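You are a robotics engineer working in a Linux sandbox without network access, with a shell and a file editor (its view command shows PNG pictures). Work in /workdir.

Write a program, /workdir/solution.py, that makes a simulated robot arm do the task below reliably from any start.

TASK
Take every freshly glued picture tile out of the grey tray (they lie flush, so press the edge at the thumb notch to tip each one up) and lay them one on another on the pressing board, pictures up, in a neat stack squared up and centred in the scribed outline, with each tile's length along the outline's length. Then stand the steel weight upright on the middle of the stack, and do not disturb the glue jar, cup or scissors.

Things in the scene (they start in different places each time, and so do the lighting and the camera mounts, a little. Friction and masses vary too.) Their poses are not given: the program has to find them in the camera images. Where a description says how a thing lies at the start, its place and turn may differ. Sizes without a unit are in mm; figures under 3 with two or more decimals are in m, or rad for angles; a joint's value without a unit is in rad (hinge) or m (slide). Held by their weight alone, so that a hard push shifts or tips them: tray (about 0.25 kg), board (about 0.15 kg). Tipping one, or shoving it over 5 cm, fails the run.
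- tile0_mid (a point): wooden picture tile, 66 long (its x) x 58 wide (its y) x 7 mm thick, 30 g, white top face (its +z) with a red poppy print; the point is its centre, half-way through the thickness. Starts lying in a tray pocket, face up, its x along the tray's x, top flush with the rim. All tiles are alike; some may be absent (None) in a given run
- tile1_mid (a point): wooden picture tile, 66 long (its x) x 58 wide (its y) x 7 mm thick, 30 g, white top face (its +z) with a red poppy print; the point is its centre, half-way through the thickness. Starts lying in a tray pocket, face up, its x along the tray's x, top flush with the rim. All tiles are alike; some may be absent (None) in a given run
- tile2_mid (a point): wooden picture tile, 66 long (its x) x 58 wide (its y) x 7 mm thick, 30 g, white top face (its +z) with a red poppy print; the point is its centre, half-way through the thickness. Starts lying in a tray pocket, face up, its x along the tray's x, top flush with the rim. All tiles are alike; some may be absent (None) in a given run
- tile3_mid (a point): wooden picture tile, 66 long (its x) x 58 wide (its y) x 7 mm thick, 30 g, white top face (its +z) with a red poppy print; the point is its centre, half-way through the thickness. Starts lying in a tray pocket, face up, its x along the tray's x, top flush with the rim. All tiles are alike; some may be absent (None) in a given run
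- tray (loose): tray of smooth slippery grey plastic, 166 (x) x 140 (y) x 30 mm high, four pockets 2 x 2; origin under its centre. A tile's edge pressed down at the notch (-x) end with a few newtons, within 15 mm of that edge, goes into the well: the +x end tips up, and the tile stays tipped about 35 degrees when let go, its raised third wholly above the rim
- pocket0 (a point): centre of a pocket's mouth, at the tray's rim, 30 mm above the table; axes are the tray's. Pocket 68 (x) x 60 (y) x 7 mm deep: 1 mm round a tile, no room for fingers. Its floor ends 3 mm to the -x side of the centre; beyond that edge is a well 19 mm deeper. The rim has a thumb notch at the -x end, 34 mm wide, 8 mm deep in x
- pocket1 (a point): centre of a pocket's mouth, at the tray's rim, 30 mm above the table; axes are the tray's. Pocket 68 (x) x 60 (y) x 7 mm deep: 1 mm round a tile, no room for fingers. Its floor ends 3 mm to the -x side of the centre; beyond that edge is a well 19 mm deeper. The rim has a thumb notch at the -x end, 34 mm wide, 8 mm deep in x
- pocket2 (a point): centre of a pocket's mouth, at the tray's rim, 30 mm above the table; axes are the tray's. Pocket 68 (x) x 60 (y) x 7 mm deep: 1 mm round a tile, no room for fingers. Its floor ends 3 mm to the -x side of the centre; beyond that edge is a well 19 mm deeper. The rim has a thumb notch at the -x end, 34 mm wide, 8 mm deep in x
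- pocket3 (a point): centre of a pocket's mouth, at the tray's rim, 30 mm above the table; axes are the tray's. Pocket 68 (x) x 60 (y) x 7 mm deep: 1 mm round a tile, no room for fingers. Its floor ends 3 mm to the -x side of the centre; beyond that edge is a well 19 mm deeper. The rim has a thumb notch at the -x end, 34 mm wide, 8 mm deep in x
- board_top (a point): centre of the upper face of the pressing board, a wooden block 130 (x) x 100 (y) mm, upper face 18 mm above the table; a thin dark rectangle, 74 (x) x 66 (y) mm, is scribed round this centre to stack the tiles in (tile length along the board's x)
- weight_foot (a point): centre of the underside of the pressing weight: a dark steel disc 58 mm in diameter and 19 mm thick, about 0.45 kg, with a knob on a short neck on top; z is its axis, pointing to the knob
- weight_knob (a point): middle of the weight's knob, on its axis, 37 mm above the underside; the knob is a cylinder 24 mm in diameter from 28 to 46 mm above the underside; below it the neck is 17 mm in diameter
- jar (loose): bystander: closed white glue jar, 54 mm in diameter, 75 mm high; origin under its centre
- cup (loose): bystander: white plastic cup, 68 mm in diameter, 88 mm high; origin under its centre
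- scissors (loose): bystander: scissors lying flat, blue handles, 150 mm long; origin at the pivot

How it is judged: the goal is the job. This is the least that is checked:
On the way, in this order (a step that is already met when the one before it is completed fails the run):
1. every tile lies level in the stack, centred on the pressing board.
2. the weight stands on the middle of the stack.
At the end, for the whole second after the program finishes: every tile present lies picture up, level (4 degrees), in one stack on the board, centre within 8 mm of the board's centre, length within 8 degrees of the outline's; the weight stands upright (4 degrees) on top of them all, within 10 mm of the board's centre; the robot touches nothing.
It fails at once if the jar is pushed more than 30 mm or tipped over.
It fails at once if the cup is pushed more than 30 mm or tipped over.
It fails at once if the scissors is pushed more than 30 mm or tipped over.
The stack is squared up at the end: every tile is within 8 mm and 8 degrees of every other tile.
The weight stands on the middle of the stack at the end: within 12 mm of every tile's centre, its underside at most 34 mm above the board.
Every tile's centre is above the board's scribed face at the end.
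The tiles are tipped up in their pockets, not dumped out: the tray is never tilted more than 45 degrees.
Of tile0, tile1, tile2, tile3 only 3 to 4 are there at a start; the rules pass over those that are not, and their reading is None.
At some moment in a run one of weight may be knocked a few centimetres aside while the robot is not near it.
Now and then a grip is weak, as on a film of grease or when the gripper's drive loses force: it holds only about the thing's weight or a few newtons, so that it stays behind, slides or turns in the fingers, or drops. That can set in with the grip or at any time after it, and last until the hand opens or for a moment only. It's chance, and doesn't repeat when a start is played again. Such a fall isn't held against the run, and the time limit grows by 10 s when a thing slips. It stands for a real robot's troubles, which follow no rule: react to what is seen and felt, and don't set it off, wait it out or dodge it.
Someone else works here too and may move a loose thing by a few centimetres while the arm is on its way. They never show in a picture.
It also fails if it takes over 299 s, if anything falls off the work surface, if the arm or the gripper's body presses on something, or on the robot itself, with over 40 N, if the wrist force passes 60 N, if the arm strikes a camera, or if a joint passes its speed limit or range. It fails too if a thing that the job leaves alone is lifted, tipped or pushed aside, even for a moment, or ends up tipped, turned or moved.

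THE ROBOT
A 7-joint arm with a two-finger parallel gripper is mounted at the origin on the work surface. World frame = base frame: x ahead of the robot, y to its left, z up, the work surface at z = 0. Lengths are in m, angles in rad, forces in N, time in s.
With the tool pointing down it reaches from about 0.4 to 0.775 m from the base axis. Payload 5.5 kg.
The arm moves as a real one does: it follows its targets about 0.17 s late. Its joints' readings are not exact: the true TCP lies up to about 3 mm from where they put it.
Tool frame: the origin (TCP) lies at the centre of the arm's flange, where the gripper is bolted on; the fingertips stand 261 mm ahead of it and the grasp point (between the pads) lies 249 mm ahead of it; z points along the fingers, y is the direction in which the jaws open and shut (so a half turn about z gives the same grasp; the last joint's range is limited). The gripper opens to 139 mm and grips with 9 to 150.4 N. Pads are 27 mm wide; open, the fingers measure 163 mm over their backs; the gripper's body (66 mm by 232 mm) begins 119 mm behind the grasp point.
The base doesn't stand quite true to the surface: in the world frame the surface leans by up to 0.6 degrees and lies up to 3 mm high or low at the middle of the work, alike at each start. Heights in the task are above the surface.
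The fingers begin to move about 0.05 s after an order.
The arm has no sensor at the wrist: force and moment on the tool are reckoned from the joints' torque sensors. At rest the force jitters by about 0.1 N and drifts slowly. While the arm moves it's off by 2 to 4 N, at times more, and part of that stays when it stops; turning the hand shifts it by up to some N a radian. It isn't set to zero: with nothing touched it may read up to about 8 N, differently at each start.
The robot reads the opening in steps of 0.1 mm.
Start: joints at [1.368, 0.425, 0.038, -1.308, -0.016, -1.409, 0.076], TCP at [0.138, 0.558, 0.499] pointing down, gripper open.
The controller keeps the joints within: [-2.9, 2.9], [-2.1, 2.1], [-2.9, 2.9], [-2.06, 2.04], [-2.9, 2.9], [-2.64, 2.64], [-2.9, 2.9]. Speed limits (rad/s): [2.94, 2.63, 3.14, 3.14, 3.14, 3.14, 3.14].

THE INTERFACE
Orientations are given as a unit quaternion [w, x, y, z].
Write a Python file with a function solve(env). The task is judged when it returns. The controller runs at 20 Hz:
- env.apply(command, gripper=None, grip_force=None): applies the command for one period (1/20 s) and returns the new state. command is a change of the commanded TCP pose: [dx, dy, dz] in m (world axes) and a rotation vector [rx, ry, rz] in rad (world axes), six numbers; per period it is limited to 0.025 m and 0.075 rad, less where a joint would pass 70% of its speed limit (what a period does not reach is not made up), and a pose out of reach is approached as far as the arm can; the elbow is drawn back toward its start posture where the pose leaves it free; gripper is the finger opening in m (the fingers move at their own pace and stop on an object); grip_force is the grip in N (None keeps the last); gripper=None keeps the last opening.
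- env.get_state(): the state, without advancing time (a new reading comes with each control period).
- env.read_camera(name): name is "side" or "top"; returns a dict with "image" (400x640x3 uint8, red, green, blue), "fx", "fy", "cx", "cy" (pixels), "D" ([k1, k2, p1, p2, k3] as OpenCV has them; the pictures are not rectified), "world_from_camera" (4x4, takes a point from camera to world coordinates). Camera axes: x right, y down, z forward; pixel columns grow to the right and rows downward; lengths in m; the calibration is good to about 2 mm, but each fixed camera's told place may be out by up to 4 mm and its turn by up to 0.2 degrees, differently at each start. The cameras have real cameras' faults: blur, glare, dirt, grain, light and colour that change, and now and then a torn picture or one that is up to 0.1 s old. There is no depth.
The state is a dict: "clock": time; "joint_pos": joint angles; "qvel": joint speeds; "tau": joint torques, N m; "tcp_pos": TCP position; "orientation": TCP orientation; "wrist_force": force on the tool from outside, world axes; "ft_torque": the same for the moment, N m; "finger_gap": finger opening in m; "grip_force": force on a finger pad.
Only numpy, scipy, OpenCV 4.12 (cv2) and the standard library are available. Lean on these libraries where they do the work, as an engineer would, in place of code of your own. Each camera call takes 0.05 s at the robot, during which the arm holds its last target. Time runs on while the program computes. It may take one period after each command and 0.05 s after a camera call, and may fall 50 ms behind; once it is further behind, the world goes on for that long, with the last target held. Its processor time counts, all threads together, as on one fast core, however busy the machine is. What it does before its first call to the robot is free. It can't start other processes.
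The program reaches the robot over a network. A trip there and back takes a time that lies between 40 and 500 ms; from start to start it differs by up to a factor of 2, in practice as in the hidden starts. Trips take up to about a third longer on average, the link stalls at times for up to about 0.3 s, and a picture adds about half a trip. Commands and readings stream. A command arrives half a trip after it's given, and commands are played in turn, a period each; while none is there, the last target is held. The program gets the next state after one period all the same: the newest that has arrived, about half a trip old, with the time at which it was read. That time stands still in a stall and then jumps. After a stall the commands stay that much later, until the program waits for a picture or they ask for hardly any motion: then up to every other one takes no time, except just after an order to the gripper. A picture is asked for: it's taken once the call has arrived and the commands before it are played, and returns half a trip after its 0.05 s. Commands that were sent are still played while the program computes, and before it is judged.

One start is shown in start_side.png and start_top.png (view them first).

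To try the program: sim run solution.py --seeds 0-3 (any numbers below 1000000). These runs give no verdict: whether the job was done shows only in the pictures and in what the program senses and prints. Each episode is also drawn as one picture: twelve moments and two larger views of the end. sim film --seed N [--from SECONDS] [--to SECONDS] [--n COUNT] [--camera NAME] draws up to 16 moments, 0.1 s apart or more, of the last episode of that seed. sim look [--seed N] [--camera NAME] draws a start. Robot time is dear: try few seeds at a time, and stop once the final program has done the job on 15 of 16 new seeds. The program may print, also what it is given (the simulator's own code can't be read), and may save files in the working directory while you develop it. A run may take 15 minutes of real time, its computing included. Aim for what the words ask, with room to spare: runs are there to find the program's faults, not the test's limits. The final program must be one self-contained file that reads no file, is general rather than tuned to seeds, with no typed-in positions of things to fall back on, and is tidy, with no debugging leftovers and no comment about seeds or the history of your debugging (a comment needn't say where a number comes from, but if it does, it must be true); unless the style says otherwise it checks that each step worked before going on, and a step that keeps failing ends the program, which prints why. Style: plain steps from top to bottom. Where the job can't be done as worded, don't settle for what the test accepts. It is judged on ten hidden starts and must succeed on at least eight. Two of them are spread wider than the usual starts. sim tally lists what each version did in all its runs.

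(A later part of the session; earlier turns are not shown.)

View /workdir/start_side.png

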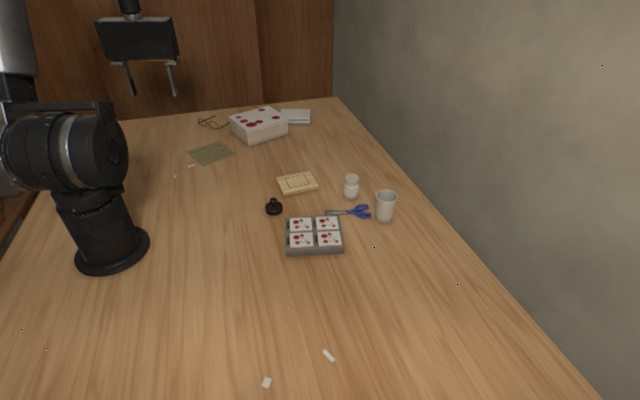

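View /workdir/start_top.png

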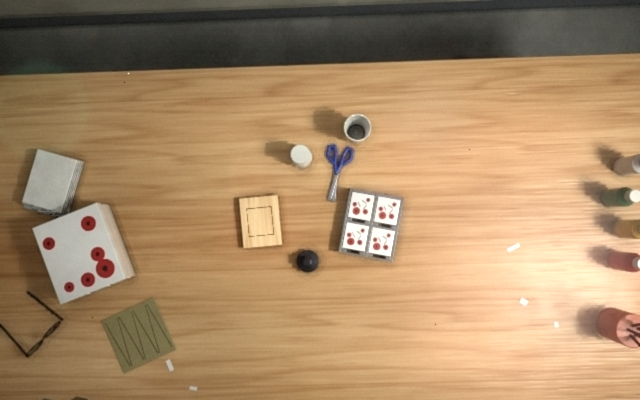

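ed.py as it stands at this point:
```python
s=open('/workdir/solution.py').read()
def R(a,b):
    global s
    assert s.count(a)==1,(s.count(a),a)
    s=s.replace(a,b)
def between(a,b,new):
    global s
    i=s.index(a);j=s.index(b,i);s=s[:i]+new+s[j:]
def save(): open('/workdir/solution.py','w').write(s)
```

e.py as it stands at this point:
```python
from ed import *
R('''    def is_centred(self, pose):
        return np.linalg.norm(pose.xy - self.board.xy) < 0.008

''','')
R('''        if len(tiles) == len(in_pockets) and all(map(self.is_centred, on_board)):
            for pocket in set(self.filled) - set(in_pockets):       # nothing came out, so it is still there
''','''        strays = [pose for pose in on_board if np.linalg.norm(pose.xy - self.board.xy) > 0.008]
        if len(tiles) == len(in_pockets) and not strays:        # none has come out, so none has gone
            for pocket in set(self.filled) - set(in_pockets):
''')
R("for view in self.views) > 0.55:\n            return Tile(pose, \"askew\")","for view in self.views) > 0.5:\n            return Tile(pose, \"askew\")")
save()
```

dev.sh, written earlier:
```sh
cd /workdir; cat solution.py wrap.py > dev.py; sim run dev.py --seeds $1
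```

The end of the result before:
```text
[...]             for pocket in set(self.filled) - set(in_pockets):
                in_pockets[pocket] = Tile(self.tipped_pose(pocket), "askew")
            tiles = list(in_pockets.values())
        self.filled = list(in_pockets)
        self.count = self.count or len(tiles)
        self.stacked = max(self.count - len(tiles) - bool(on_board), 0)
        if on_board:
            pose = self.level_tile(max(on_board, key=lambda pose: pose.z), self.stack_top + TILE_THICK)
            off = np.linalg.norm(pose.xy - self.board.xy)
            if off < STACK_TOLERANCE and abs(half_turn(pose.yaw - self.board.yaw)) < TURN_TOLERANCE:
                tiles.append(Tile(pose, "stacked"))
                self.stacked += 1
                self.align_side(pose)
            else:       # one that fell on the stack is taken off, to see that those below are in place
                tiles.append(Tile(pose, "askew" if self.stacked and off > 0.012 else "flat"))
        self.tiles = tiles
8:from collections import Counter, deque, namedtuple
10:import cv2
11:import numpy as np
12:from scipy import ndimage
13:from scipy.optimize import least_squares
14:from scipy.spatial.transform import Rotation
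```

```bash
cd /workdir && for r in 4000-4003 4004-4007; do sim run solution.py --seeds $r 2>&1 | grep -vE "s: (tip up|lay a|stack a)|printed:"; done
```

```text
seed 4000: ran (144.97 s, 8.93 s of it while the program computed)
  peaks (forces smoothed over 0.04 s; joint_speed as a share of its limit): {'wrist_N': 32.29, 'joint_speed': 0.47}; upsets: ['board was moved 28 mm at 47.0 s', 'weight knocked at 58.1 s']
    Stopped: could not stack a tile in 6 tries.
seed 4001: ran (238.06 s, 14.13 s of it while the program computed)
  peaks (forces smoothed over 0.04 s; joint_speed as a share of its limit): {'wrist_N': 36.91, 'joint_speed': 0.43}; upsets: ['weight knocked at 17.7 s']
    215.5 s: stand the weight on the stack
    Done: 4 tiles are stacked under the weight.
seed 4002: ran (232.25 s, 14.12 s of it while the program computed)
  peaks (forces smoothed over 0.04 s; joint_speed as a share of its limit): {'wrist_N': 31.03, 'joint_speed': 0.43}; upsets: ['weight knocked at 8.8 s', 'board was moved 17 mm at 36.3 s']
    210.7 s: stand the weight on the stack
    Done: 4 tiles are stacked under the weight.
seed 4003: ran (170.93 s, 11.48 s of it while the program computed)
  peaks (forces smoothed over 0.04 s; joint_speed as a share of its limit): {'wrist_N': 37.3, 'joint_speed': 0.42}; upsets: ['weight knocked at 32.5 s']
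    150.8 s: stand the weight on the stack
    Done: 3 tiles are stacked under the weight.
seed 4000 drawn, picture: /workdir/pics/film_65_4000.png
seed 4001 drawn, picture: /workdir/pics/film_65_4001.png
seed 4002 drawn, picture: /workdir/pics/film_65_4002.png
seed 4003 drawn, picture: /workdir/pics/film_65_4003.png
4 run
seed 4004: ran (264.16 s, 16.03 s of it while the program computed)
  peaks (forces smoothed over 0.04 s; joint_speed as a share of its limit): {'wrist_N': 37.11, 'joint_speed': 0.5}; upsets: ['weight knocked at 17.3 s', 'board was moved 32 mm at 39.8 s']
             it slipped out of the fingers
    228.4 s: stand the weight on the stack
             it slipped out of the fingers
    240.3 s: stand the weight on the stack
    Done: 4 tiles are stacked under the weight.
seed 4005: ran (215.86 s, 15.16 s of it while the program computed)
  peaks (forces smoothed over 0.04 s; joint_speed as a share of its limit): {'wrist_N': 27.99, 'joint_speed': 0.39}
    187.6 s: stand the weight on the stack
             it slipped out of the fingers
    196.8 s: stand the weight on the stack
    Done: 4 tiles are stacked under the weight.
seed 4006: ran (153.44 s, 11.43 s of it while the program computed)
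  peaks (forces smoothed over 0.04 s; joint_speed as a share of its limit): {'wrist_N': 33.07, 'joint_speed': 0.44}
    135.4 s: stand the weight on the stack
    Done: 3 tiles are stacked under the weight.
seed 4007: ran (243.75 s, 18.82 s of it while the program computed)
  peaks (forces smoothed over 0.04 s; joint_speed as a share of its limit): {'wrist_N': 34.28, 'joint_speed': 0.45}; upsets: ['weight knocked at 27.0 s']
    189.5 s: stand the weight on the stack
             the fingers closed to 8 mm
    198.0 s: stand the weight on the stack
             the fingers closed to 8 mm
    206.4 s: stand the weight on the stack
             the fingers closed to 8 mm
    215.2 s: stand the weight on the stack
             the fingers closed to 8 mm
    223.6 s: stand the weight on the stack
             the fingers closed to 8 mm
    232.0 s: stand the weight on the stack
             the fingers closed to 8 mm
    Stopped: could not stand the weight on the stack in 6 tries.
seed 4004 drawn, picture: /workdir/pics/film_69_4004.png
seed 4005 drawn, picture: /workdir/pics/film_69_4005.png
seed 4006 drawn, picture: /workdir/pics/film_69_4006.png
seed 4007 drawn, picture: /workdir/pics/film_69_4007.png
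4 run
```

```bash
cd /workdir && sh dev.sh 4000,4007 2>&1 | grep -v "^      feel"
```

View /workdir/pics/film_65_4000.png

View /workdir/pics/film_69_4007.png

```text
seed 4000: ran (145.23 s, 9.12 s of it while the program computed)
  peaks (forces smoothed over 0.04 s; joint_speed as a share of its limit): {'wrist_N': 31.75, 'joint_speed': 0.47}; upsets: ['board was moved 28 mm at 47.4 s', 'weight knocked at 58.4 s']
  printed:
       # p p p p [] n0/4 T(450 -300 6 1.00 1.00) B(560.5 143.4 -20.2 1.00) W(469 19 0) off [0.0, 0.0] [0.0, 0.0]
      1.9 s: tip up a tile
          feel 39.0->29.9 (low 19.0) 3.7s [0, 0, 0, 0, -1, 0, 0, 4, 10, 12, 15, 19, 15, 0]
          feel 49.0->33.3 (low 32.5) 4.6s [0, 3, 6, 8, 10, 13, 14, 15, 12, 6, 2, -1, -1, -1]
       # p a(403 -271 29 y6 p-37 r0) p p [] n0/4 T(450 -300 6 0.98 0.97) B(560.5 143.4 -20.2 1.00) W(469 19 0) off [0.0, 0.0] [0.0, 0.0]
     22.4 s: lay a tile level
          feel 35.9->None (low 31.4) 2.3s 
       # p p p f(401 -133 7 y-20 p0 r0) [] n0/4 T(450 -299 6 0.97 0.99) B(560.5 143.4 -20.2 1.00) W(469 19 0) off [0.9, 1.3] [1.0, -0.3]
     35.6 s: stack a tile
          feel 11.2->-0.9 (low -6.5) 4.6s [0, 0, -1, -1, -1, -1, -1, 15, 22, 24, 30, 31, 19, 1]
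          glance moved [-4.4, -27.2]
          feel 31.8->16.0 (low 4.8) 6.4s [-1, -1, 0, 0, 0, 7, 11, 12, 13, 19, 20, 19, 8, 3]
       # p p p f(560 117 25 y-22 p0 r0) [([1.3, -6.5], 1.7)] n0/4 T(449 -300 6 0.99 0.99) B(561.1 123.8 -23.3 0.96) W(512 60 0) off [0.1, -0.8] [1.0, -0.3]
     58.5 s: stack a tile
          feel 23.3->None (low 15.8) 2.8s 
          feel 24.4->18.9 (low 7.7) 3.2s [0, 0, 0, 2, 5, 9, 11, 13, 14, 15, 15, 9, 2, 0]
       # p p p f(557 125 25 y-23 p0 r0) [([-4.4, -0.4], 0.0)] n0/4 T(449 -300 6 0.96 0.99) B(561.2 124.0 -23.2 0.96) W(512 60 0) off [0.1, -0.8] [1.0, -0.3]
     74.5 s: stack a tile
          feel 23.4->None (low 15.9) 2.9s 
          feel 24.4->16.2 (low 7.7) 4.1s [1, 0, 0, 0, 0, 11, 12, 12, 16, 20, 19, 13, 3, 0]
       # p p p f(557 125 25 y-23 p0 r0) [([-4.3, -0.4], -0.1)] n0/4 T(449 -299 7 0.95 0.99) B(561.3 123.9 -23.3 0.96) W(512 60 0) off [0.1, -0.8] [1.0, -0.3]
     91.5 s: stack a tile
          feel 23.4->None (low 15.9) 2.9s 
          feel 24.4->16.1 (low 8.0) 4.1s [0, 0, 0, 0, 3, 10, 12, 14, 19, 19, 19, 9, 2, 0]
       # p p p f(557 126 25 y-24 p0 r0) [([-4.3, -0.1], -0.6)] n0/4 T(449 -299 7 0.95 0.99) B(561.3 124.0 -23.3 0.96) W(512 60 0) off [0.1, -0.8] [1.0, -0.3]
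    108.1 s: stack a tile
          feel 23.4->None (low 15.9) 3.0s 
          feel 24.4->16.2 (low 8.0) 3.8s [1, 0, 0, 0, 0, 3, 10, 11, 11, 17, 18, 18, 8, 2]
       # p p p f(557 126 25 y-24 p0 r0) [([-4.5, -0.0], -0.7)] n0/4 T(449 -299 7 0.95 0.99) B(561.3 123.9 -23.2 0.96) W(512 60 0) off [0.1, -0.8] [1.0, -0.3]
    124.8 s: stack a tile
          feel 23.5->None (low 16.0) 2.9s 
          feel 24.4->16.2 (low 8.0) 4.0s [-1, -1, -1, -1, -1, 11, 14, 16, 19, 19, 18, 8, 2, 1]
       # p p p f(557 126 25 y-24 p0 r0) [([-4.3, 0.1], -0.7)] n0/4 T(449 -300 6 0.99 0.99) B(561.2 124.0 -23.2 0.96) W(512 60 0) off [0.1, -0.8] [1.0, -0.3]
    Stopped: could not stack a tile in 6 tries.
    {'park': 18, 'move': 33, 'settle': 9, 'feel_down': 55, 'grip': 3, 'release': 3} frames 55
    /workdir/data/r58047.pkl
seed 4007: ran (244.3 s, 19.45 s of it while the program computed)
  peaks (forces smoothed over 0.04 s; joint_speed as a share of its limit): {'wrist_N': 30.71, 'joint_speed': 0.45}; upsets: ['weight knocked at 27.0 s']
  printed:
       # p p p p [] n0/4 T(516 -331 -14 1.00 1.00) B(480.3 161.5 -3.9 1.00) W(551 34 0) off [0.0, 0.0] [0.0, 0.0]
      1.9 s: tip up a tile
          feel 39.0->29.9 (low 19.0) 3.6s [3, 3, 2, 2, 2, 2, 9, 11, 14, 16, 18, 21, 17, 2]
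          feel 49.1->35.9 (low 32.6) 6.5s [16, 18, 19, 21, 23, 24, 25, 19, 12, 6, 3, 3, 3, 3]
       # a(465 -353 29 y-14 p-37 r0) p p p [] n0/4 T(516 -331 -14 0.99 0.99) B(480.3 161.5 -3.9 1.00) W(551 34 0) off [0.0, 0.0] [0.0, 0.0]
     24.5 s: lay a tile level
          feel 36.0->None (low 31.5) 2.1s 
       # p p p f(401 -132 7 y-4 p0 r0) [] n0/4 T(514 -332 -14 0.99 0.99) B(479.3 165.2 -2.0 0.96) W(508 86 0) off [0.1, 1.4] [0.0, 1.2]
     38.2 s: stack a tile
          feel 12.3->-0.9 (low -7.4) 4.8s [3, 3, 3, 3, 3, 3, 3, 17, 26, 27, 33, 34, 23, 5]
          feel 32.0->15.8 (low 4.6) 5.7s [4, 3, 3, 2, 2, 8, 16, 18, 19, 25, 26, 24, 10, 2]
       # p p p s(480 164 25 y-2 p0 r0) [([0.4, -1.1], 0.2)] n1/4 T(514 -332 -14 0.99 0.99) B(479.3 165.2 -1.9 0.96) W(508 87 0) off [0.1, 2.6] [0.0, 1.2]
     59.4 s: tip up a tile
          feel 48.9->35.9 (low 32.4) 3.9s [4, 6, 9, 12, 15, 18, 21, 18, 9, 4, 4, 3, 4, 3]
       # a(480 -288 29 y-14 p-37 r0) p p s(480 164 25 y-2 p0 r0) [([0.4, -1.1], 0.2)] n1/4 T(515 -332 -14 0.98 0.97) B(479.3 165.2 -1.9 0.96) W(508 87 0) off [0.1, 2.6] [0.0, 1.2]
     71.3 s: lay a tile level
          feel 35.9->None (low 31.4) 2.2s 
       # p p f(402 -130 7 y-2 p0 r0) s(480 164 25 y-2 p0 r0) [([0.4, -1.1], 0.2)] n1/4 T(514 -332 -14 0.98 0.98) B(479.3 165.2 -1.9 0.96) W(508 87 0) off [0.1, 2.6] [0.1, 1.6]
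     84.8 s: stack a tile
          feel 7.3->None (low -0.2) 2.9s 
          feel 31.0->22.6 (low 14.6) 3.7s [3, 3, 2, 2, 2, 9, 16, 17, 18, 25, 26, 24, 9, 3]
       # p p s(479 165 32 y-1 p0 r0) [([-0.1, -0.2], 0.5)] n2/4 T(514 -332 -14 0.98 0.98) B(479.3 165.3 -1.9 0.95) W(508 87 0) off [0.1, 2.7] [0.1, 1.6]
    102.5 s: tip up a tile
          feel 49.0->36.5 (low 32.5) 4.2s [7, 9, 11, 14, 16, 18, 19, 14, 6, 2, 3, 4, 4, 3]
       # a(541 -374 29 y-14 p-37 r0) p s(479 165 32 y-1 p0 r0) [([-0.1, -0.2], 0.5)] n2/4 T(514 -332 -14 0.98 0.97) B(479.3 165.3 -1.9 0.95) W(508 87 0) off [0.1, 2.7] [0.1, 1.6]
    114.7 s: lay a tile level
          feel 36.1->None (low 31.6) 2.2s 
       # p f(401 -130 7 y-2 p0 r0) s(479 165 32 y-2 p0 r0) [([-0.1, -0.2], 0.4)] n2/4 T(513 -332 -14 0.98 0.96) B(479.3 165.3 -1.9 0.94) W(508 87 0) off [0.1, 2.7] [0.1, 1.6]
    129.2 s: stack a tile
          feel 7.3->None (low -0.2) 2.8s 
          feel 37.8->29.6 (low 21.4) 3.7s [1, 1, 2, 1, 2, 2, 12, 16, 17, 21, 22, 20, 6, 1]
       # p s(479 165 39 y-2 p0 r0) [([0.0, 0.0], 0.1)] n3/4 T(513 -332 -14 0.98 0.96) B(479.3 165.3 -1.9 0.93) W(508 87 0) off [0.1, 2.7] [0.1, 1.6]
    146.5 s: tip up a tile
          feel 49.0->35.6 (low 32.5) 4.0s [3, 6, 8, 11, 14, 15, 17, 16, 7, 2, 3, 4, 4, 4]
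       # a(557 -307 29 y-14 p-37 r0) s(479 165 39 y-2 p0 r0) [([0.0, 0.0], 0.1)] n3/4 T(514 -332 -14 0.97 0.95) B(479.3 165.3 -1.9 0.93) W(508 87 0) off [0.1, 2.7] [0.1, 1.6]
    158.6 s: lay a tile level
          feel 36.1->None (low 31.6) 2.2s 
       # f(402 -130 7 y-2 p0 r0) s(479 165 39 y-2 p0 r0) [([0.0, 0.0], 0.1)] n3/4 T(512 -332 -14 0.97 0.95) B(479.3 165.3 -1.9 0.93) W(508 87 0) off [0.1, 2.7] [0.1, 1.6]
    172.6 s: stack a tile
          feel 7.3->None (low -0.2) 2.8s 
          feel 44.8->36.6 (low 28.4) 3.4s [1, 1, 2, 2, 1, 8, 14, 16, 17, 22, 23, 23, 9, 2]
       # s(479 165 46 y-2 p0 r0) [([0.2, -0.1], 0.1)] n4/4 T(512 -332 -14 0.97 0.95) B(479.3 165.3 -1.9 0.92) W(508 87 0) off [0.1, 2.7] [0.1, 1.6]
    189.4 s: stand the weight on the stack
          feel 49.7->None (low 47.0) 2.1s 
             the fingers closed to 8 mm
       # s(479 165 46 y-2 p0 r0) [([0.2, -0.1], 0.1)] n4/4 T(512 -332 -14 0.97 0.95) B(479.3 165.3 -1.9 0.92) W(508 87 0) off [0.1, 2.7] [0.1, 1.6]
    198.1 s: stand the weight on the stack
          feel 49.7->None (low 47.0) 1.8s 
             the fingers closed to 8 mm
       # s(479 165 46 y-2 p0 r0) [([0.2, -0.1], 0.1)] n4/4 T(512 -332 -14 0.97 0.95) B(479.3 165.4 -1.9 0.93) W(508 87 0) off [0.1, 2.7] [0.1, 1.6]
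    206.5 s: stand the weight on the stack
          feel 49.7->None (low 47.0) 1.8s 
             the fingers closed to 8 mm
       # s(479 165 46 y-2 p0 r0) [([0.2, -0.1], 0.1)] n4/4 T(512 -332 -14 0.97 0.95) B(479.3 165.3 -1.9 0.92) W(508 87 0) off [0.1, 2.7] [0.1, 1.6]
    215.1 s: stand the weight on the stack
          feel 49.7->None (low 47.0) 1.8s 
             the fingers closed to 8 mm
       # s(479 165 46 y-2 p0 r0) [([0.2, -0.1], 0.1)] n4/4 T(512 -332 -14 0.97 0.95) B(479.3 165.3 -1.9 0.92) W(508 87 0) off [0.1, 2.7] [0.1, 1.6]
    223.6 s: stand the weight on the stack
          feel 49.7->None (low 47.0) 1.7s 
             the fingers closed to 8 mm
       # s(479 165 46 y-2 p0 r0) [([0.2, -0.1], 0.1)] n4/4 T(512 -332 -14 0.97 0.95) B(479.3 165.3 -1.9 0.92) W(508 87 0) off [0.1, 2.7] [0.1, 1.6]
    232.2 s: stand the weight on the stack
          feel 49.7->None (low 47.0) 1.7s 
             the fingers closed to 8 mm
       # s(479 165 46 y-2 p0 r0) [([0.2, -0.1], 0.1)] n4/4 T(512 -332 -14 0.97 0.95) B(479.3 165.3 -1.9 0.93) W(508 87 0) off [0.1, 2.7] [0.1, 1.6]
    Stopped: could not stand the weight on the stack in 6 tries.
    {'park': 36, 'move': 67, 'settle': 13, 'feel_down': 72, 'grip': 7, 'release': 6} frames 102
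    /workdir/data/r55777.pkl
seed 4000 drawn, picture: /workdir/pics/film_71_4000.png
seed 4007 drawn, picture: /workdir/pics/film_71_4007.png
2 run
```

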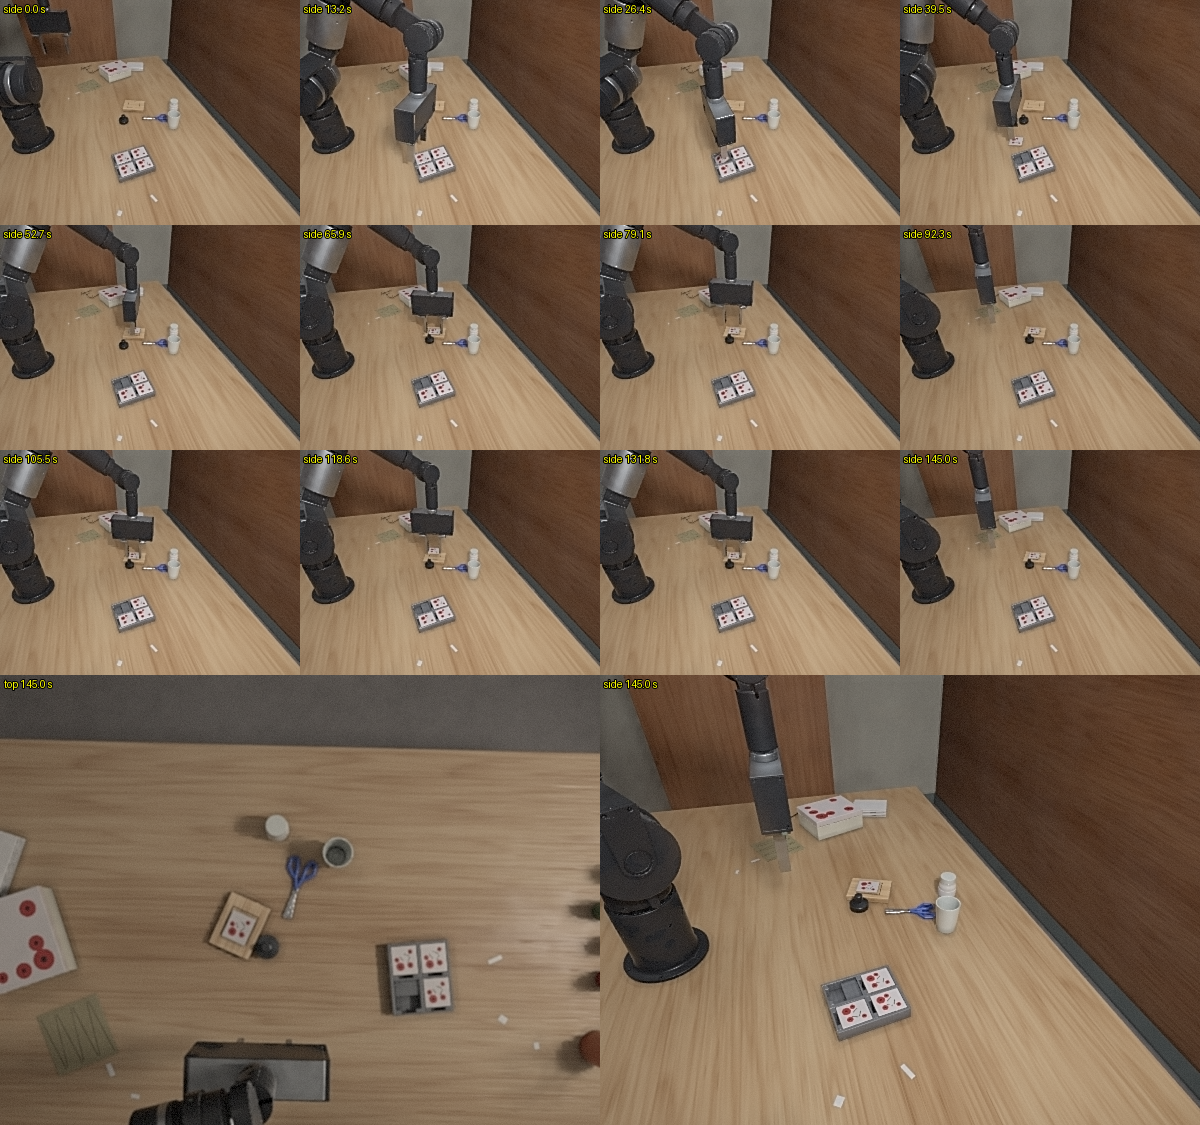

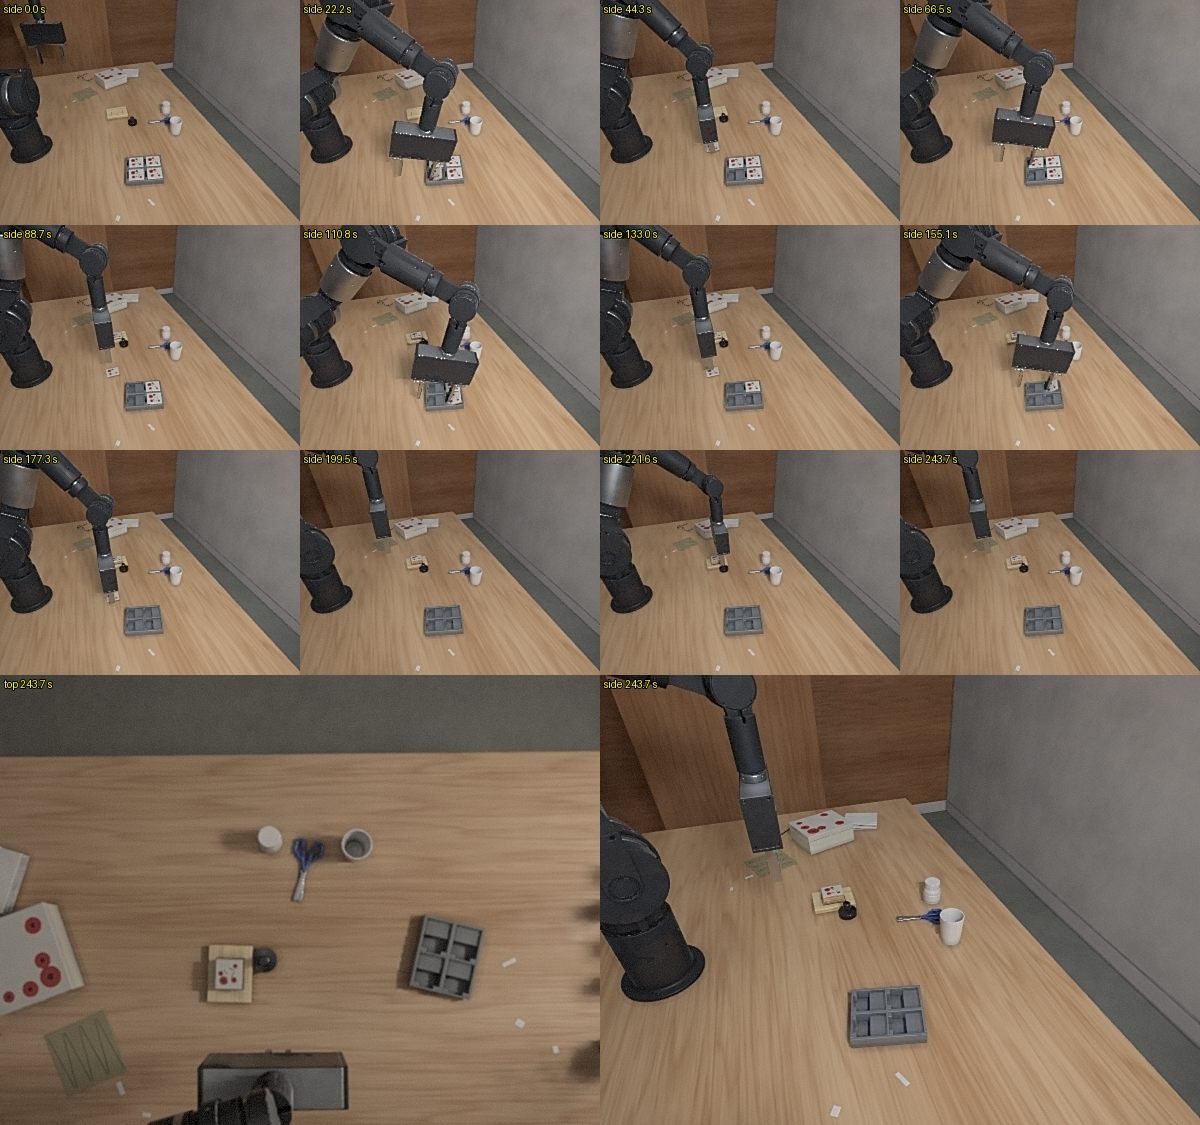

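```bash
cd /workdir && cat > e.py <<'E'
from ed import *
R('''        """How far points lie outside a rectangle round this pose (negative inside)."""
''','''        """How far points lie outside a rectangle round this pose, or a circle if `half` is one number."""
        if np.isscalar(half):
            return np.linalg.norm(xy - self.xy, axis=-1) - half
''')
R('''            things.append((self.weight._replace(z=self.weight.z + WEIGHT_TOP), np.full(2, WEIGHT_RADIUS)))
''','''            for radius, _, top in WEIGHT_PARTS:
                things.append((self.weight._replace(z=self.weight.z + top), radius))
''')
R("things.append((self.weight, np.full(2, 0.05)))      # it may","things.append((self.weight, 0.055))     # it may")
R('''        height = max(self.scene.height_near(path, 0.06, not self.arm.holds_weight), 0.015) + clearance + hang
''','''        height = max(self.scene.height_near(path, 0.08, not self.arm.holds_weight), 0.015) + clearance + hang
''')
R("- 0.001 * quarter","- 0.002 * quarter")
R('''opening / 2 + FINGER_THICK), 0.005)[..., :2], yaw)
        hang = max(0.024, scene.height_near(fingers, 0.005, weight=False) - foot.z + 0.004)
''','''opening / 2 + FINGER_THICK))[..., :2], yaw)
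        hang = np.clip(scene.height_near(fingers, 0.002, weight=False) - foot.z + 0.004, 0.024, 0.034)
''')
save()
E
python e.py && awk 'length>110' solution.py; sh dev.sh 4000,4007,4008,4009 2>&1 | grep -v "^      feel" | cut -c1-220
```

```text
seed 4000: ran (234.87 s, 16.87 s of it while the program computed)
  peaks (forces smoothed over 0.04 s; joint_speed as a share of its limit): {'wrist_N': 32.89, 'joint_speed': 0.47}; upsets: ['weight knocked at 41.3 s', 'board was moved 28 mm at 57.3 s']
  printed:
       # p p p p [] n0/4 T(450 -300 6 1.00 1.00) B(560.5 143.4 -20.2 1.00) W(469 19 0) off [0.0, 0.0] [0.0, 0.0]
      1.9 s: tip up a tile
          feel 39.0->29.9 (low 19.0) 3.6s [0, 0, 0, 0, 0, -1, 0, 4, 9, 12, 15, 19, 13, 1]
          feel 49.0->33.3 (low 32.5) 4.6s [-1, 0, 3, 6, 8, 10, 12, 14, 15, 12, 6, 1, -1, -1]
       # p a(402 -271 29 y7 p-37 r0) p p [] n0/4 T(449 -300 7 0.93 0.97) B(560.5 143.4 -20.2 1.00) W(469 19 0) off [0.0, 0.0] [0.0, 0.0]
     22.4 s: lay a tile level
          feel 35.9->None (low 31.4) 2.3s 
             it slipped out of the fingers
       # p a(403 -268 29 y5 p-37 r0) p p [] n0/4 T(450 -298 5 0.96 0.97) B(560.4 143.4 -20.2 1.00) W(469 20 0) off [0.2, -2.1] [0.2, -2.1]
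     32.6 s: lay a tile level
          feel 35.9->None (low 31.4) 2.1s 
       # p p p f(400 -135 7 y-21 p0 r0) [] n0/4 T(449 -299 6 0.97 0.99) B(560.5 143.4 -20.2 0.98) W(520 70 0) off [1.2, 0.8] [0.2, -1.3]
     45.2 s: stack a tile
          feel 11.2->-0.9 (low -6.4) 5.1s [0, 0, 0, 0, 0, 2, 21, 26, 27, 31, 33, 27, 4, 0]
          glance moved [-6.6, 3.3]
          feel 32.3->14.5 (low 4.4) 6.1s [2, 1, 2, 2, 2, 2, 12, 14, 14, 16, 17, 17, 9, 2]
       # p p p f(555 144 25 y-13 p0 r0) [([-31.4, -5.8], 6.4)] n0/4 T(450 -299 5 0.97 0.99) B(586.6 139.2 -19.8 0.86) W(519 67 0) off [1.7, 2.8] [0.2, -1.2]
     68.0 s: stack a tile
          feel 21.8->None (low 14.3) 2.9s 
          feel 23.4->14.5 (low 5.8) 4.1s [-2, -1, -2, -2, -1, 10, 11, 11, 15, 16, 17, 11, 3, 1]
       # p p p s(587 139 25 y-19 p0 r0) [([-0.6, -3.4], 2.3)] n1/4 T(450 -299 5 0.96 0.99) B(588.7 141.6 -21.5 0.96) W(520 69 0) off [1.8, 3.1] [0.2, -1.2]
     84.5 s: tip up a tile
          feel 48.8->33.4 (low 32.3) 5.7s [9, 10, 12, 13, 15, 17, 17, 10, 5, 1, 0, 0, 0, 0]
       # a(409 -337 29 y5 p-37 r0) p p s(587 139 25 y-19 p0 r0) [([-0.6, -3.4], 2.2)] n1/4 T(449 -299 5 0.98 0.97) B(588.8 141.6 -21.5 0.96) W(520 69 0) off [1.8, 3.1] [0.2, -1.2]
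     97.9 s: lay a tile level
          feel 35.8->None (low 31.3) 2.5s 
       # p p f(412 -121 7 y-21 p0 r0) s(587 139 25 y-19 p0 r0) [([-0.6, -3.4], 2.2)] n1/4 T(448 -299 6 0.95 0.98) B(588.8 141.6 -21.5 0.96) W(520 69 0) off [1.8, 3.1] [0.2, -0.3]
    111.7 s: stack a tile
          feel 7.6->None (low 0.1) 2.9s 
          feel 29.7->22.9 (low 13.2) 3.7s [0, 0, -1, -1, 5, 9, 8, 9, 15, 15, 15, 7, 1, 0]
       # p p s(590 141 32 y-22 p0 r0) [([1.1, -0.4], -0.2)] n2/4 T(449 -299 6 0.99 0.98) B(588.8 141.7 -21.5 0.96) W(520 69 0) off [1.8, 3.2] [0.2, -0.3]
    129.6 s: tip up a tile
          feel 48.9->None (low 32.4) 4.2s 
       # p a(480 -261 29 y6 p-37 r0) s(590 141 32 y-22 p0 r0) [([1.1, -0.3], -0.5)] n2/4 T(448 -298 6 0.94 0.94) B(588.8 141.7 -21.5 0.96) W(520 69 0) off [1.8, 3.2] [0.2, -0.3]
    141.3 s: lay a tile level
          feel 35.9->None (low 31.4) 2.1s 
       # p f(413 -121 7 y-22 p0 r0) s(590 141 32 y-22 p0 r0) [([1.1, -0.3], -0.4)] n2/4 T(448 -297 7 0.98 0.98) B(588.8 141.6 -21.5 0.96) W(520 69 0) off [1.8, 3.2] [0.3, -1.3]
    154.6 s: stack a tile
          feel 7.6->None (low 0.1) 3.1s 
          feel 37.8->29.9 (low 21.4) 3.3s [0, 0, 0, -1, -1, -1, -2, 4, 8, 8, 9, 13, 15, 0]
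       # p s(590 141 39 y-22 p0 r0) [([1.0, -0.1], 0.0)] n3/4 T(449 -298 6 0.99 0.98) B(588.7 141.6 -21.5 0.92) W(520 69 0) off [1.9, 3.3] [0.3, -1.3]
    172.5 s: tip up a tile
          feel 48.9->33.3 (low 32.4) 4.8s [6, 8, 10, 11, 14, 14, 7, 2, -1, -1, -1, 0, 0, 0]
       # a(487 -327 29 y6 p-37 r0) s(590 141 39 y-22 p0 r0) [([1.0, -0.1], -0.1)] n3/4 T(448 -297 6 0.97 0.94) B(588.7 141.6 -21.5 0.91) W(520 69 0) off [1.9, 3.3] [0.3, -1.3]
    184.5 s: lay a tile level
          feel 35.9->None (low 31.4) 2.2s 
       # f(413 -121 7 y-21 p0 r0) s(590 141 39 y-21 p0 r0) [([1.1, -0.1], 0.1)] n3/4 T(448 -297 6 0.97 0.97) B(588.7 141.6 -21.5 0.92) W(520 69 0) off [1.9, 3.3] [0.2, -0.5]
    198.6 s: stack a tile
          feel 7.6->None (low 0.1) 3.0s 
          feel 44.8->36.9 (low 28.4) 3.4s [-1, -1, 0, -1, -1, 0, 9, 10, 9, 12, 13, 14, 10, 3]
       # s(590 141 46 y-21 p0 r0) [([1.2, -0.2], 0.2)] n4/4 T(448 -297 6 0.97 0.97) B(588.7 141.6 -21.5 0.90) W(520 69 0) off [1.9, 3.3] [0.2, -0.5]
    216.1 s: stand the weight on the stack
          feel 23.1->None (low 20.4) 1.7s 
          feel 71.8->65.9 (low 50.4) 3.4s [12, 12, 12, 6, 0, -1, -5, -7, -7, -6, -6, -6, -6, -6]
       #  [] n4/4 T(448 -297 6 0.98 0.97) B(588.6 141.4 -21.4 0.95) W(590 144 46) off [1.9, 3.3] [0.2, -0.5]
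    Done: 4 tiles are stacked under the weight.
    {'park': 30, 'move': 64, 'settle': 14, 'feel_down': 77, 'grip': 5, 'release': 5} frames 90
    /workdir/data/r58047.pkl
seed 4007: ran (228.63 s, 16.55 s of it while the program computed)
  peaks (forces smoothed over 0.04 s; joint_speed as a share of its limit): {'wrist_N': 28.35, 'joint_speed': 0.45}; upsets: ['weight knocked at 27.0 s']
  printed:
       # p p p p [] n0/4 T(516 -331 -14 1.00 1.00) B(480.3 161.5 -3.9 1.00) W(551 34 0) off [0.0, 0.0] [0.0, 0.0]
      1.9 s: tip up a tile
          feel 39.0->30.0 (low 19.0) 3.5s [3, 2, 2, 2, 2, 2, 2, 11, 11, 14, 17, 20, 14, 2]
          feel 49.1->36.0 (low 32.6) 6.2s [16, 18, 20, 22, 24, 22, 12, 7, 4, 3, 3, 3, 3, 3]
       # a(465 -353 29 y-14 p-37 r0) p p p [] n0/4 T(516 -331 -14 0.99 0.99) B(480.3 161.5 -3.9 1.00) W(551 34 0) off [0.0, 0.0] [0.0, 0.0]
     24.2 s: lay a tile level
          feel 36.0->None (low 31.5) 2.2s 
       # p p p f(401 -132 7 y-5 p0 r0) [] n0/4 T(514 -332 -14 0.99 0.99) B(479.3 165.2 -2.0 0.96) W(508 86 0) off [0.1, 1.7] [-0.0, 1.2]
     38.0 s: stack a tile
          feel 12.3->-0.9 (low -7.4) 5.2s [27, 31, 31, 21, 5, 3, 3, 3, 3, 2, 3, 2, 3, 3]
          feel 32.1->16.6 (low 4.6) 5.6s [2, 2, 2, 2, 2, 3, 14, 16, 18, 22, 24, 22, 10, 2]
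       # p p p s(479 164 25 y-2 p0 r0) [([-0.1, -0.9], 0.3)] n1/4 T(514 -332 -14 0.99 0.99) B(479.3 165.2 -2.0 0.96) W(508 87 0) off [0.1, 2.5] [-0.0, 1.2]
     59.6 s: tip up a tile
          feel 48.9->35.7 (low 32.4) 4.0s [10, 14, 17, 19, 22, 19, 9, 4, 3, 3, 3, 3, 3, 3]
       # a(480 -288 29 y-14 p-37 r0) p p s(479 164 25 y-2 p0 r0) [([-0.1, -0.9], 0.3)] n1/4 T(515 -332 -14 0.98 0.98) B(479.3 165.2 -2.0 0.96) W(508 87 0) off [0.1, 2.5] [-0.0, 1.2]
     71.8 s: lay a tile level
          feel 35.9->None (low 31.4) 2.2s 
             it slipped out of the fingers
       # a(480 -288 29 y-14 p-37 r0) p p s(479 164 25 y-2 p0 r0) [([-0.1, -0.9], 0.3)] n1/4 T(515 -332 -14 0.98 0.97) B(479.3 165.2 -2.0 0.96) W(508 87 0) off [0.1, 2.5] [-0.0, 1.2]
     82.2 s: lay a tile level
          feel 35.9->None (low 31.4) 2.6s 
             it slipped out of the fingers
       # a(480 -288 29 y-14 p-37 r0) p p s(479 164 25 y-2 p0 r0) [([-0.1, -0.9], 0.3)] n1/4 T(515 -332 -14 0.98 0.97) B(479.3 165.2 -1.9 0.96) W(508 87 0) off [0.1, 2.5] [-0.0, 1.2]
     93.4 s: lay a tile level
          feel 35.9->None (low 31.4) 2.2s 
       # p p f(402 -130 7 y-2 p0 r0) s(479 164 25 y-2 p0 r0) [([-0.1, -0.9], 0.3)] n1/4 T(513 -332 -14 0.98 0.98) B(479.3 165.2 -1.9 0.96) W(508 87 0) off [0.1, 2.5] [0.1, 1.6]
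    106.8 s: stack a tile
          feel 7.4->None (low -0.1) 2.9s 
          feel 31.8->22.6 (low 15.4) 4.0s [2, 1, 2, 2, 3, 9, 16, 18, 21, 26, 27, 25, 10, 2]
       # p p s(479 165 32 y-2 p0 r0) [([0.1, -0.3], 0.3)] n2/4 T(513 -331 -14 0.98 0.98) B(479.3 165.3 -1.9 0.95) W(508 87 0) off [0.1, 2.8] [0.1, 1.6]
    124.3 s: tip up a tile
          feel 49.0->36.5 (low 32.5) 3.9s [7, 9, 12, 14, 16, 18, 15, 7, 2, 2, 2, 3, 2, 3]
       # a(541 -373 29 y-14 p-37 r0) p s(479 165 32 y-2 p0 r0) [([0.1, -0.3], 0.3)] n2/4 T(514 -332 -14 0.98 0.96) B(479.3 165.3 -1.9 0.95) W(508 87 0) off [0.1, 2.8] [0.1, 1.6]
    136.4 s: lay a tile level
          feel 36.1->None (low 31.6) 2.2s 
       # p f(401 -130 7 y-2 p0 r0) s(479 165 32 y-2 p0 r0) [([0.1, -0.3], 0.3)] n2/4 T(513 -332 -14 0.98 0.96) B(479.3 165.3 -1.9 0.94) W(508 87 0) off [0.1, 2.8] [0.1, 1.8]
    150.7 s: stack a tile
          feel 7.3->None (low -0.2) 2.8s 
          feel 37.8->29.6 (low 21.4) 3.8s [2, 3, 3, 3, 3, 3, 13, 17, 18, 20, 22, 21, 9, 2]
       # p s(479 165 39 y-2 p0 r0) [([-0.0, -0.0], 0.0)] n3/4 T(513 -332 -14 0.98 0.96) B(479.3 165.3 -1.9 0.93) W(508 87 0) off [0.1, 2.7] [0.1, 1.8]
    167.9 s: tip up a tile
          feel 49.0->35.5 (low 32.5) 4.2s [6, 9, 11, 13, 16, 18, 17, 8, 3, 3, 3, 2, 3, 3]
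       # a(556 -307 29 y-14 p-37 r0) s(479 165 39 y-2 p0 r0) [([-0.0, 0.0], 0.0)] n3/4 T(513 -332 -14 0.97 0.95) B(479.3 165.3 -1.9 0.93) W(508 87 0) off [0.1, 2.7] [0.1, 1.8]
    180.1 s: lay a tile level
          feel 36.1->None (low 31.6) 2.2s 
       # f(402 -130 7 y-2 p0 r0) s(479 165 39 y-2 p0 r0) [([-0.0, 0.0], 0.0)] n3/4 T(512 -332 -14 0.97 0.95) B(479.3 165.3 -1.9 0.93) W(508 87 0) off [0.1, 2.7] [0.1, 1.9]
    194.2 s: stack a tile
          feel 7.3->None (low -0.2) 2.8s 
          feel 44.8->36.6 (low 28.4) 3.5s [3, 3, 2, 3, 2, 5, 12, 14, 19, 23, 24, 24, 12, 3]
       # s(479 165 46 y-2 p0 r0) [([0.2, -0.1], 0.1)] n4/4 T(512 -332 -14 0.97 0.95) B(479.3 165.3 -1.9 0.92) W(508 87 0) off [0.1, 2.7] [0.1, 1.9]
    211.4 s: stand the weight on the stack
          feel 23.7->None (low 21.0) 1.7s 
          feel 71.9->66.7 (low 50.5) 2.7s [-1, 0, 0, 0, 1, 0, 8, 12, 14, 18, 18, 17, 7, 1]
       #  [] n4/4 T(512 -332 -14 0.97 0.95) B(478.8 167.5 -0.6 0.98) W(479 167 46) off [0.1, 2.7] [0.1, 1.9]
    Done: 4 tiles are stacked under the weight.
    {'park': 31, 'move': 66, 'settle': 13, 'feel_down': 70, 'grip': 5, 'release': 5} frames 88
    /workdir/data/r55777.pkl
seed 4008: ran (224.7 s, 15.99 s of it while the program computed)
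  peaks (forces smoothed over 0.04 s; joint_speed as a share of its limit): {'wrist_N': 29.3, 'joint_speed': 0.39}; upsets: ['weight knocked at 24.4 s', 'board was moved 23 mm at 50.0 s']
  printed:
       # p p p p [] n0/4 T(592 236 10 1.00 1.00) B(645.4 -166.4 1.9 1.00) W(466 110 0) off [0.0, 0.0] [0.0, 0.0]
      1.9 s: tip up a tile
          feel 39.0->25.5 (low 19.0) 6.2s [-1, -1, -1, 3, 5, 9, 12, 15, 18, 21, 25, 27, 20, 0]
          feel 44.6->30.8 (low 28.1) 4.5s [2, 2, 4, 6, 8, 11, 13, 16, 18, 19, 17, 12, 7, 4]
       # p a(545 261 29 y12 p-37 r0) p p [] n0/4 T(595 238 12 0.69 0.86) B(645.4 -166.1 1.9 0.99) W(498 169 0) off [0.0, 0.0] [0.0, 0.0]
     25.0 s: lay a tile level
          feel 31.5->None (low 27.0) 2.3s 
       # p p p f(450 9 7 y1 p0 r0) [] n0/4 T(595 236 13 0.71 0.94) B(645.4 -166.0 2.0 0.98) W(498 169 0) off [-0.1, 1.5] [-0.2, 2.1]
     39.2 s: stack a tile
          feel 8.5->-2.1 (low -12.5) 4.3s [0, 0, 0, 0, 0, 0, 14, 21, 21, 27, 28, 22, 4, -1]
          glance moved [-13.1, 17.1]
          feel 28.8->18.1 (low 3.7) 4.6s [0, 0, 1, 2, 8, 8, 12, 15, 17, 18, 18, 11, 4, 3]
       # p p p s(631 -149 25 y2 p0 r0) [([-1.4, -0.6], 0.0)] n1/4 T(595 236 13 0.71 0.94) B(632.7 -148.1 1.9 0.98) W(498 169 0) off [-0.1, 1.3] [-0.2, 2.1]
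     59.4 s: tip up a tile
          feel 45.0->31.5 (low 28.5) 4.1s [1, 3, 5, 8, 10, 11, 14, 16, 18, 14, 9, 5, 3, 2]
       # a(559 193 29 y13 p-37 r0) p p s(631 -149 25 y2 p0 r0) [([-1.4, -0.6], 0.0)] n1/4 T(595 236 13 0.71 0.88) B(632.7 -148.1 1.9 0.98) W(498 169 0) off [-0.1, 1.3] [-0.2, 2.1]
     71.7 s: lay a tile level
          feel 31.7->None (low 27.2) 2.8s 
       # p p f(450 10 7 y2 p0 r0) s(631 -149 25 y2 p0 r0) [([-1.4, -0.6], 0.0)] n1/4 T(595 236 13 0.71 0.92) B(632.7 -148.1 1.9 0.98) W(498 169 0) off [-0.1, 1.3] [-0.2, 2.1]
     86.6 s: stack a tile
          feel 6.1->None (low -1.4) 2.8s 
          feel 33.3->24.6 (low 16.8) 4.2s [0, 0, -1, -1, 3, 7, 8, 12, 15, 17, 19, 18, 9, 2]
       # p p s(632 -148 32 y2 p0 r0) [([-1.1, -0.3], -0.0)] n2/4 T(595 236 13 0.70 0.91) B(632.6 -147.8 1.9 0.98) W(498 169 0) off [-0.1, 1.3] [-0.2, 2.1]
    104.5 s: tip up a tile
          feel 44.7->30.7 (low 28.2) 3.9s [2, 5, 8, 11, 13, 15, 17, 16, 16, 16, 16, 0, 0, 0]
       # p a(622 278 29 y13 p-37 r0) s(632 -148 32 y2 p0 r0) [([-1.1, -0.2], -0.1)] n2/4 T(595 237 13 0.70 0.87) B(632.7 -148.0 1.9 0.98) W(498 169 0) off [-0.1, 1.3] [-0.2, 2.1]
    116.7 s: lay a tile level
          feel 32.0->None (low 27.5) 2.1s 
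       # p f(449 10 7 y2 p0 r0) s(632 -148 32 y2 p0 r0) [([-1.1, -0.2], -0.1)] n2/4 T(595 236 13 0.71 0.91) B(632.7 -148.0 1.9 0.98) W(498 169 0) off [-0.1, 1.3] [-0.4, 2.7]
    131.4 s: stack a tile
          feel 6.1->None (low -1.4) 3.0s 
          feel 39.8->31.6 (low 23.4) 4.2s [0, -1, -1, 2, 5, 9, 12, 15, 18, 20, 21, 13, 4, 2]
       # p s(631 -148 39 y2 p0 r0) [([-1.3, 0.1], -0.2)] n3/4 T(595 236 13 0.70 0.87) B(632.7 -148.0 1.8 0.96) W(498 169 0) off [-0.1, 1.4] [-0.4, 2.7]
    149.5 s: tip up a tile
          feel 44.8->30.6 (low 28.3) 4.4s [8, 10, 13, 16, 18, 18, 19, 19, 19, 17, 11, 6, 4, 2]
       # a(638 212 29 y13 p-37 r0) s(631 -148 39 y2 p0 r0) [([-1.3, 0.0], -0.2)] n3/4 T(595 237 13 0.70 0.79) B(632.8 -148.0 1.8 0.96) W(498 169 0) off [-0.1, 1.4] [-0.4, 2.7]
    162.0 s: lay a tile level
          feel 32.0->None (low 27.5) 2.1s 
             it slipped out of the fingers
       # a(638 213 29 y14 p-37 r0) s(631 -148 39 y2 p0 r0) [([-1.3, 0.0], -0.2)] n3/4 T(595 238 14 0.70 0.87) B(632.8 -148.0 1.8 0.96) W(498 169 0) off [-0.1, 1.4] [-0.0, 1.3]
    172.6 s: lay a tile level
          feel 32.0->None (low 27.5) 2.0s 
       # f(449 10 7 y2 p0 r0) s(631 -148 39 y2 p0 r0) [([-1.3, 0.1], -0.2)] n3/4 T(595 238 15 0.73 0.90) B(632.7 -148.0 1.8 0.96) W(498 169 0) off [-0.1, 1.4] [0.2, 0.3]
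    186.8 s: stack a tile
          feel 6.1->None (low -1.4) 2.8s 
          feel 46.8->38.6 (low 30.4) 4.2s [-1, -1, -1, 6, 7, 10, 14, 17, 19, 18, 10, 3, 2, 0]
       # s(632 -148 46 y2 p0 r0) [([-1.1, 0.1], 0.3)] n4/4 T(595 239 14 0.72 0.85) B(632.8 -148.1 1.8 0.94) W(498 169 0) off [-0.1, 1.4] [0.2, 0.3]
    204.8 s: stand the weight on the stack
          feel 23.7->None (low 20.5) 1.6s 
          feel 73.8->68.9 (low 52.4) 3.0s [-7, -7, -3, 0, 4, 8, 11, 14, 15, 15, 5, 0, -3, -5]
       #  [] n4/4 T(594 238 13 0.98 0.88) B(632.8 -148.2 1.8 0.94) W(628 -147 46) off [-0.1, 1.4] [0.2, 0.3]
    Done: 4 tiles are stacked under the weight.
    {'park': 31, 'move': 64, 'settle': 14, 'feel_down': 69, 'grip': 4, 'release': 5} frames 84
    /workdir/data/r56374.pkl
seed 4009: ran (234.96 s, 15.54 s of it while the program computed)
  peaks (forces smoothed over 0.04 s; joint_speed as a share of its limit): {'wrist_N': 31.8, 'joint_speed': 0.49}
  printed:
       # p p p p [] n0/4 T(550 -105 28 1.00 1.00) B(442.7 290.6 14.2 1.00) W(417 42 0) off [0.0, 0.0] [0.0, 0.0]
      1.9 s: tip up a tile
          feel 39.0->28.3 (low 19.0) 6.0s [1, 1, 1, 1, 6, 9, 12, 18, 22, 24, 23, 26, 26, 3]
          feel 47.4->34.7 (low 30.9) 4.1s [3, 5, 9, 12, 15, 20, 22, 13, 4, 2, 1, 1, 2, 2]
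       # p a(495 -96 29 y29 p-37 r0) p p [] n0/4 T(550 -105 29 1.00 0.94) B(442.7 290.6 14.2 1.00) W(417 42 0) off [0.0, 0.0] [0.0, 0.0]
     25.6 s: lay a tile level
          feel 34.3->None (low 29.8) 2.1s 
       # p p p f(371 -199 7 y15 p0 r0) [] n0/4 T(549 -105 28 0.99 0.99) B(442.7 290.6 14.2 1.00) W(417 42 0) off [0.1, -0.3] [0.0, -0.2]
     39.5 s: stack a tile
          feel 10.1->-0.4 (low -8.6) 4.4s [2, 2, 2, 2, 2, 2, 16, 20, 23, 28, 33, 33, 9, 1]
          feel 33.4->15.0 (low 2.3) 7.1s [1, 1, 0, 0, 8, 10, 11, 16, 19, 22, 23, 16, 5, 0]
       # p p p s(444 288 25 y14 p0 r0) [([0.6, -2.5], 0.2)] n1/4 T(549 -106 28 0.98 0.99) B(442.7 290.2 14.2 0.91) W(417 43 0) off [-0.6, 2.4] [0.0, -0.2]
     64.1 s: tip up a tile
          feel 47.6->34.9 (low 31.1) 4.1s [8, 11, 14, 18, 20, 20, 13, 2, 2, 2, 2, 2, 2, 2]
       # a(527 -156 29 y29 p-37 r0) p p s(444 288 25 y14 p0 r0) [([0.6, -2.8], 0.2)] n1/4 T(549 -105 29 0.97 0.94) B(442.6 290.8 14.2 0.96) W(418 44 0) off [-0.6, 2.4] [0.0, -0.2]
     75.7 s: lay a tile level
          feel 34.4->None (low 29.9) 2.0s 
       # p p f(371 -200 7 y14 p0 r0) s(444 288 25 y15 p0 r0) [([0.6, -2.6], 0.3)] n1/4 T(549 -105 29 0.98 0.98) B(442.6 290.6 14.2 0.98) W(417 43 0) off [-0.6, 2.4] [0.1, -0.5]
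     89.7 s: stack a tile
          feel 7.8->None (low 0.3) 2.9s 
          feel 30.2->21.6 (low 13.8) 4.5s [8, 11, 13, 13, 13, 13, 13, 29, 30, 31, 31, 22, 5, 2]
       # p p s(443 291 32 y14 p0 r0) [([0.6, 0.0], -0.0)] n2/4 T(549 -105 28 0.99 0.98) B(442.6 290.8 14.2 0.87) W(417 43 0) off [-0.6, 2.2] [0.1, -0.5]
    110.0 s: tip up a tile
          feel 47.4->34.4 (low 30.9) 4.1s [3, 6, 9, 12, 14, 17, 18, 9, 2, 1, 1, 2, 2, 2]
       # p a(565 -57 29 y29 p-37 r0) s(443 291 32 y14 p0 r0) [([0.5, -0.0], -0.0)] n2/4 T(549 -104 29 0.98 0.92) B(442.6 290.9 14.2 0.87) W(417 43 0) off [-0.6, 2.2] [0.1, -0.5]
    121.5 s: lay a tile level
          feel 34.6->None (low 30.1) 2.2s 
       # p f(371 -200 7 y14 p0 r0) s(443 291 32 y14 p0 r0) [([0.6, 0.1], 0.0)] n2/4 T(549 -105 29 0.99 0.97) B(442.6 290.7 14.2 0.87) W(417 43 0) off [-0.6, 2.2] [-0.2, 0.1]
    136.3 s: stack a tile
          feel 7.8->None (low 0.3) 3.0s 
             it slipped out of the fingers
       # p f(370 -198 7 y14 p0 r0) s(443 291 32 y14 p0 r0) [([0.6, 0.0], 0.0)] n2/4 T(549 -105 29 0.98 0.97) B(442.6 290.8 14.2 0.87) W(417 43 0) off [-0.6, 2.2] [-0.2, 0.1]
    147.7 s: stack a tile
          feel 7.9->None (low 0.4) 2.9s 
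          feel 36.8->28.6 (low 20.4) 4.0s [0, -1, -1, 0, 0, 7, 13, 15, 20, 24, 29, 22, 5, 1]
       # p s(443 291 39 y14 p0 r0) [([0.7, 0.3], 0.1)] n3/4 T(549 -105 28 0.98 0.97) B(442.6 290.5 14.3 0.79) W(417 43 0) off [-0.6, 2.2] [-0.2, 0.1]
    167.6 s: tip up a tile
          feel 47.4->34.3 (low 30.9) 4.9s [11, 13, 13, 14, 16, 18, 19, 16, 6, 0, 0, 0, 1, 1]
       # a(598 -118 29 y28 p-37 r0) s(443 291 39 y14 p0 r0) [([0.6, 0.2], 0.2)] n3/4 T(550 -105 28 0.99 0.93) B(442.5 290.7 14.2 0.82) W(417 43 0) off [-0.6, 2.2] [-0.2, 0.1]
    180.1 s: lay a tile level
          feel 34.6->None (low 30.1) 2.1s 
       # f(371 -200 7 y15 p0 r0) s(443 291 39 y14 p0 r0) [([0.5, 0.1], 0.1)] n3/4 T(549 -105 29 0.98 0.96) B(442.6 290.9 14.2 0.85) W(418 44 0) off [-0.6, 2.2] [0.1, -0.3]
    194.8 s: stack a tile
          feel 7.8->None (low 0.3) 3.0s 
          feel 43.8->35.6 (low 27.4) 3.7s [1, 1, 1, 1, 1, 10, 14, 17, 20, 22, 26, 29, 11, 0]
       # s(443 291 46 y14 p0 r0) [([0.9, 0.3], 0.1)] n4/4 T(549 -105 29 0.99 0.96) B(442.5 290.6 14.3 0.80) W(417 43 0) off [-0.6, 2.1] [0.1, -0.3]
    214.2 s: stand the weight on the stack
          feel 26.7->None (low 21.9) 2.2s 
          feel 70.8->66.1 (low 49.4) 2.6s [-4, -3, -3, -3, -3, -3, 5, 8, 14, 18, 21, 21, 11, -3]
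       #  [] n4/4 T(549 -105 29 0.98 0.96) B(442.6 290.5 14.3 0.89) W(444 291 46) off [-0.6, 2.1] [0.1, -0.3]
    Done: 4 tiles are stacked under the weight.
    {'park': 28, 'move': 63, 'settle': 12, 'feel_down': 72, 'grip': 4, 'release': 5} frames 147
    /workdir/data/r57220.pkl
seed 4000 drawn, picture: /workdir/pics/film_75_4000.png
seed 4007 drawn, picture: /workdir/pics/film_75_4007.png
seed 4008 drawn, picture: /workdir/pics/film_75_4008.png
seed 4009 drawn, picture: /workdir/pics/film_75_4009.png
4 run
```

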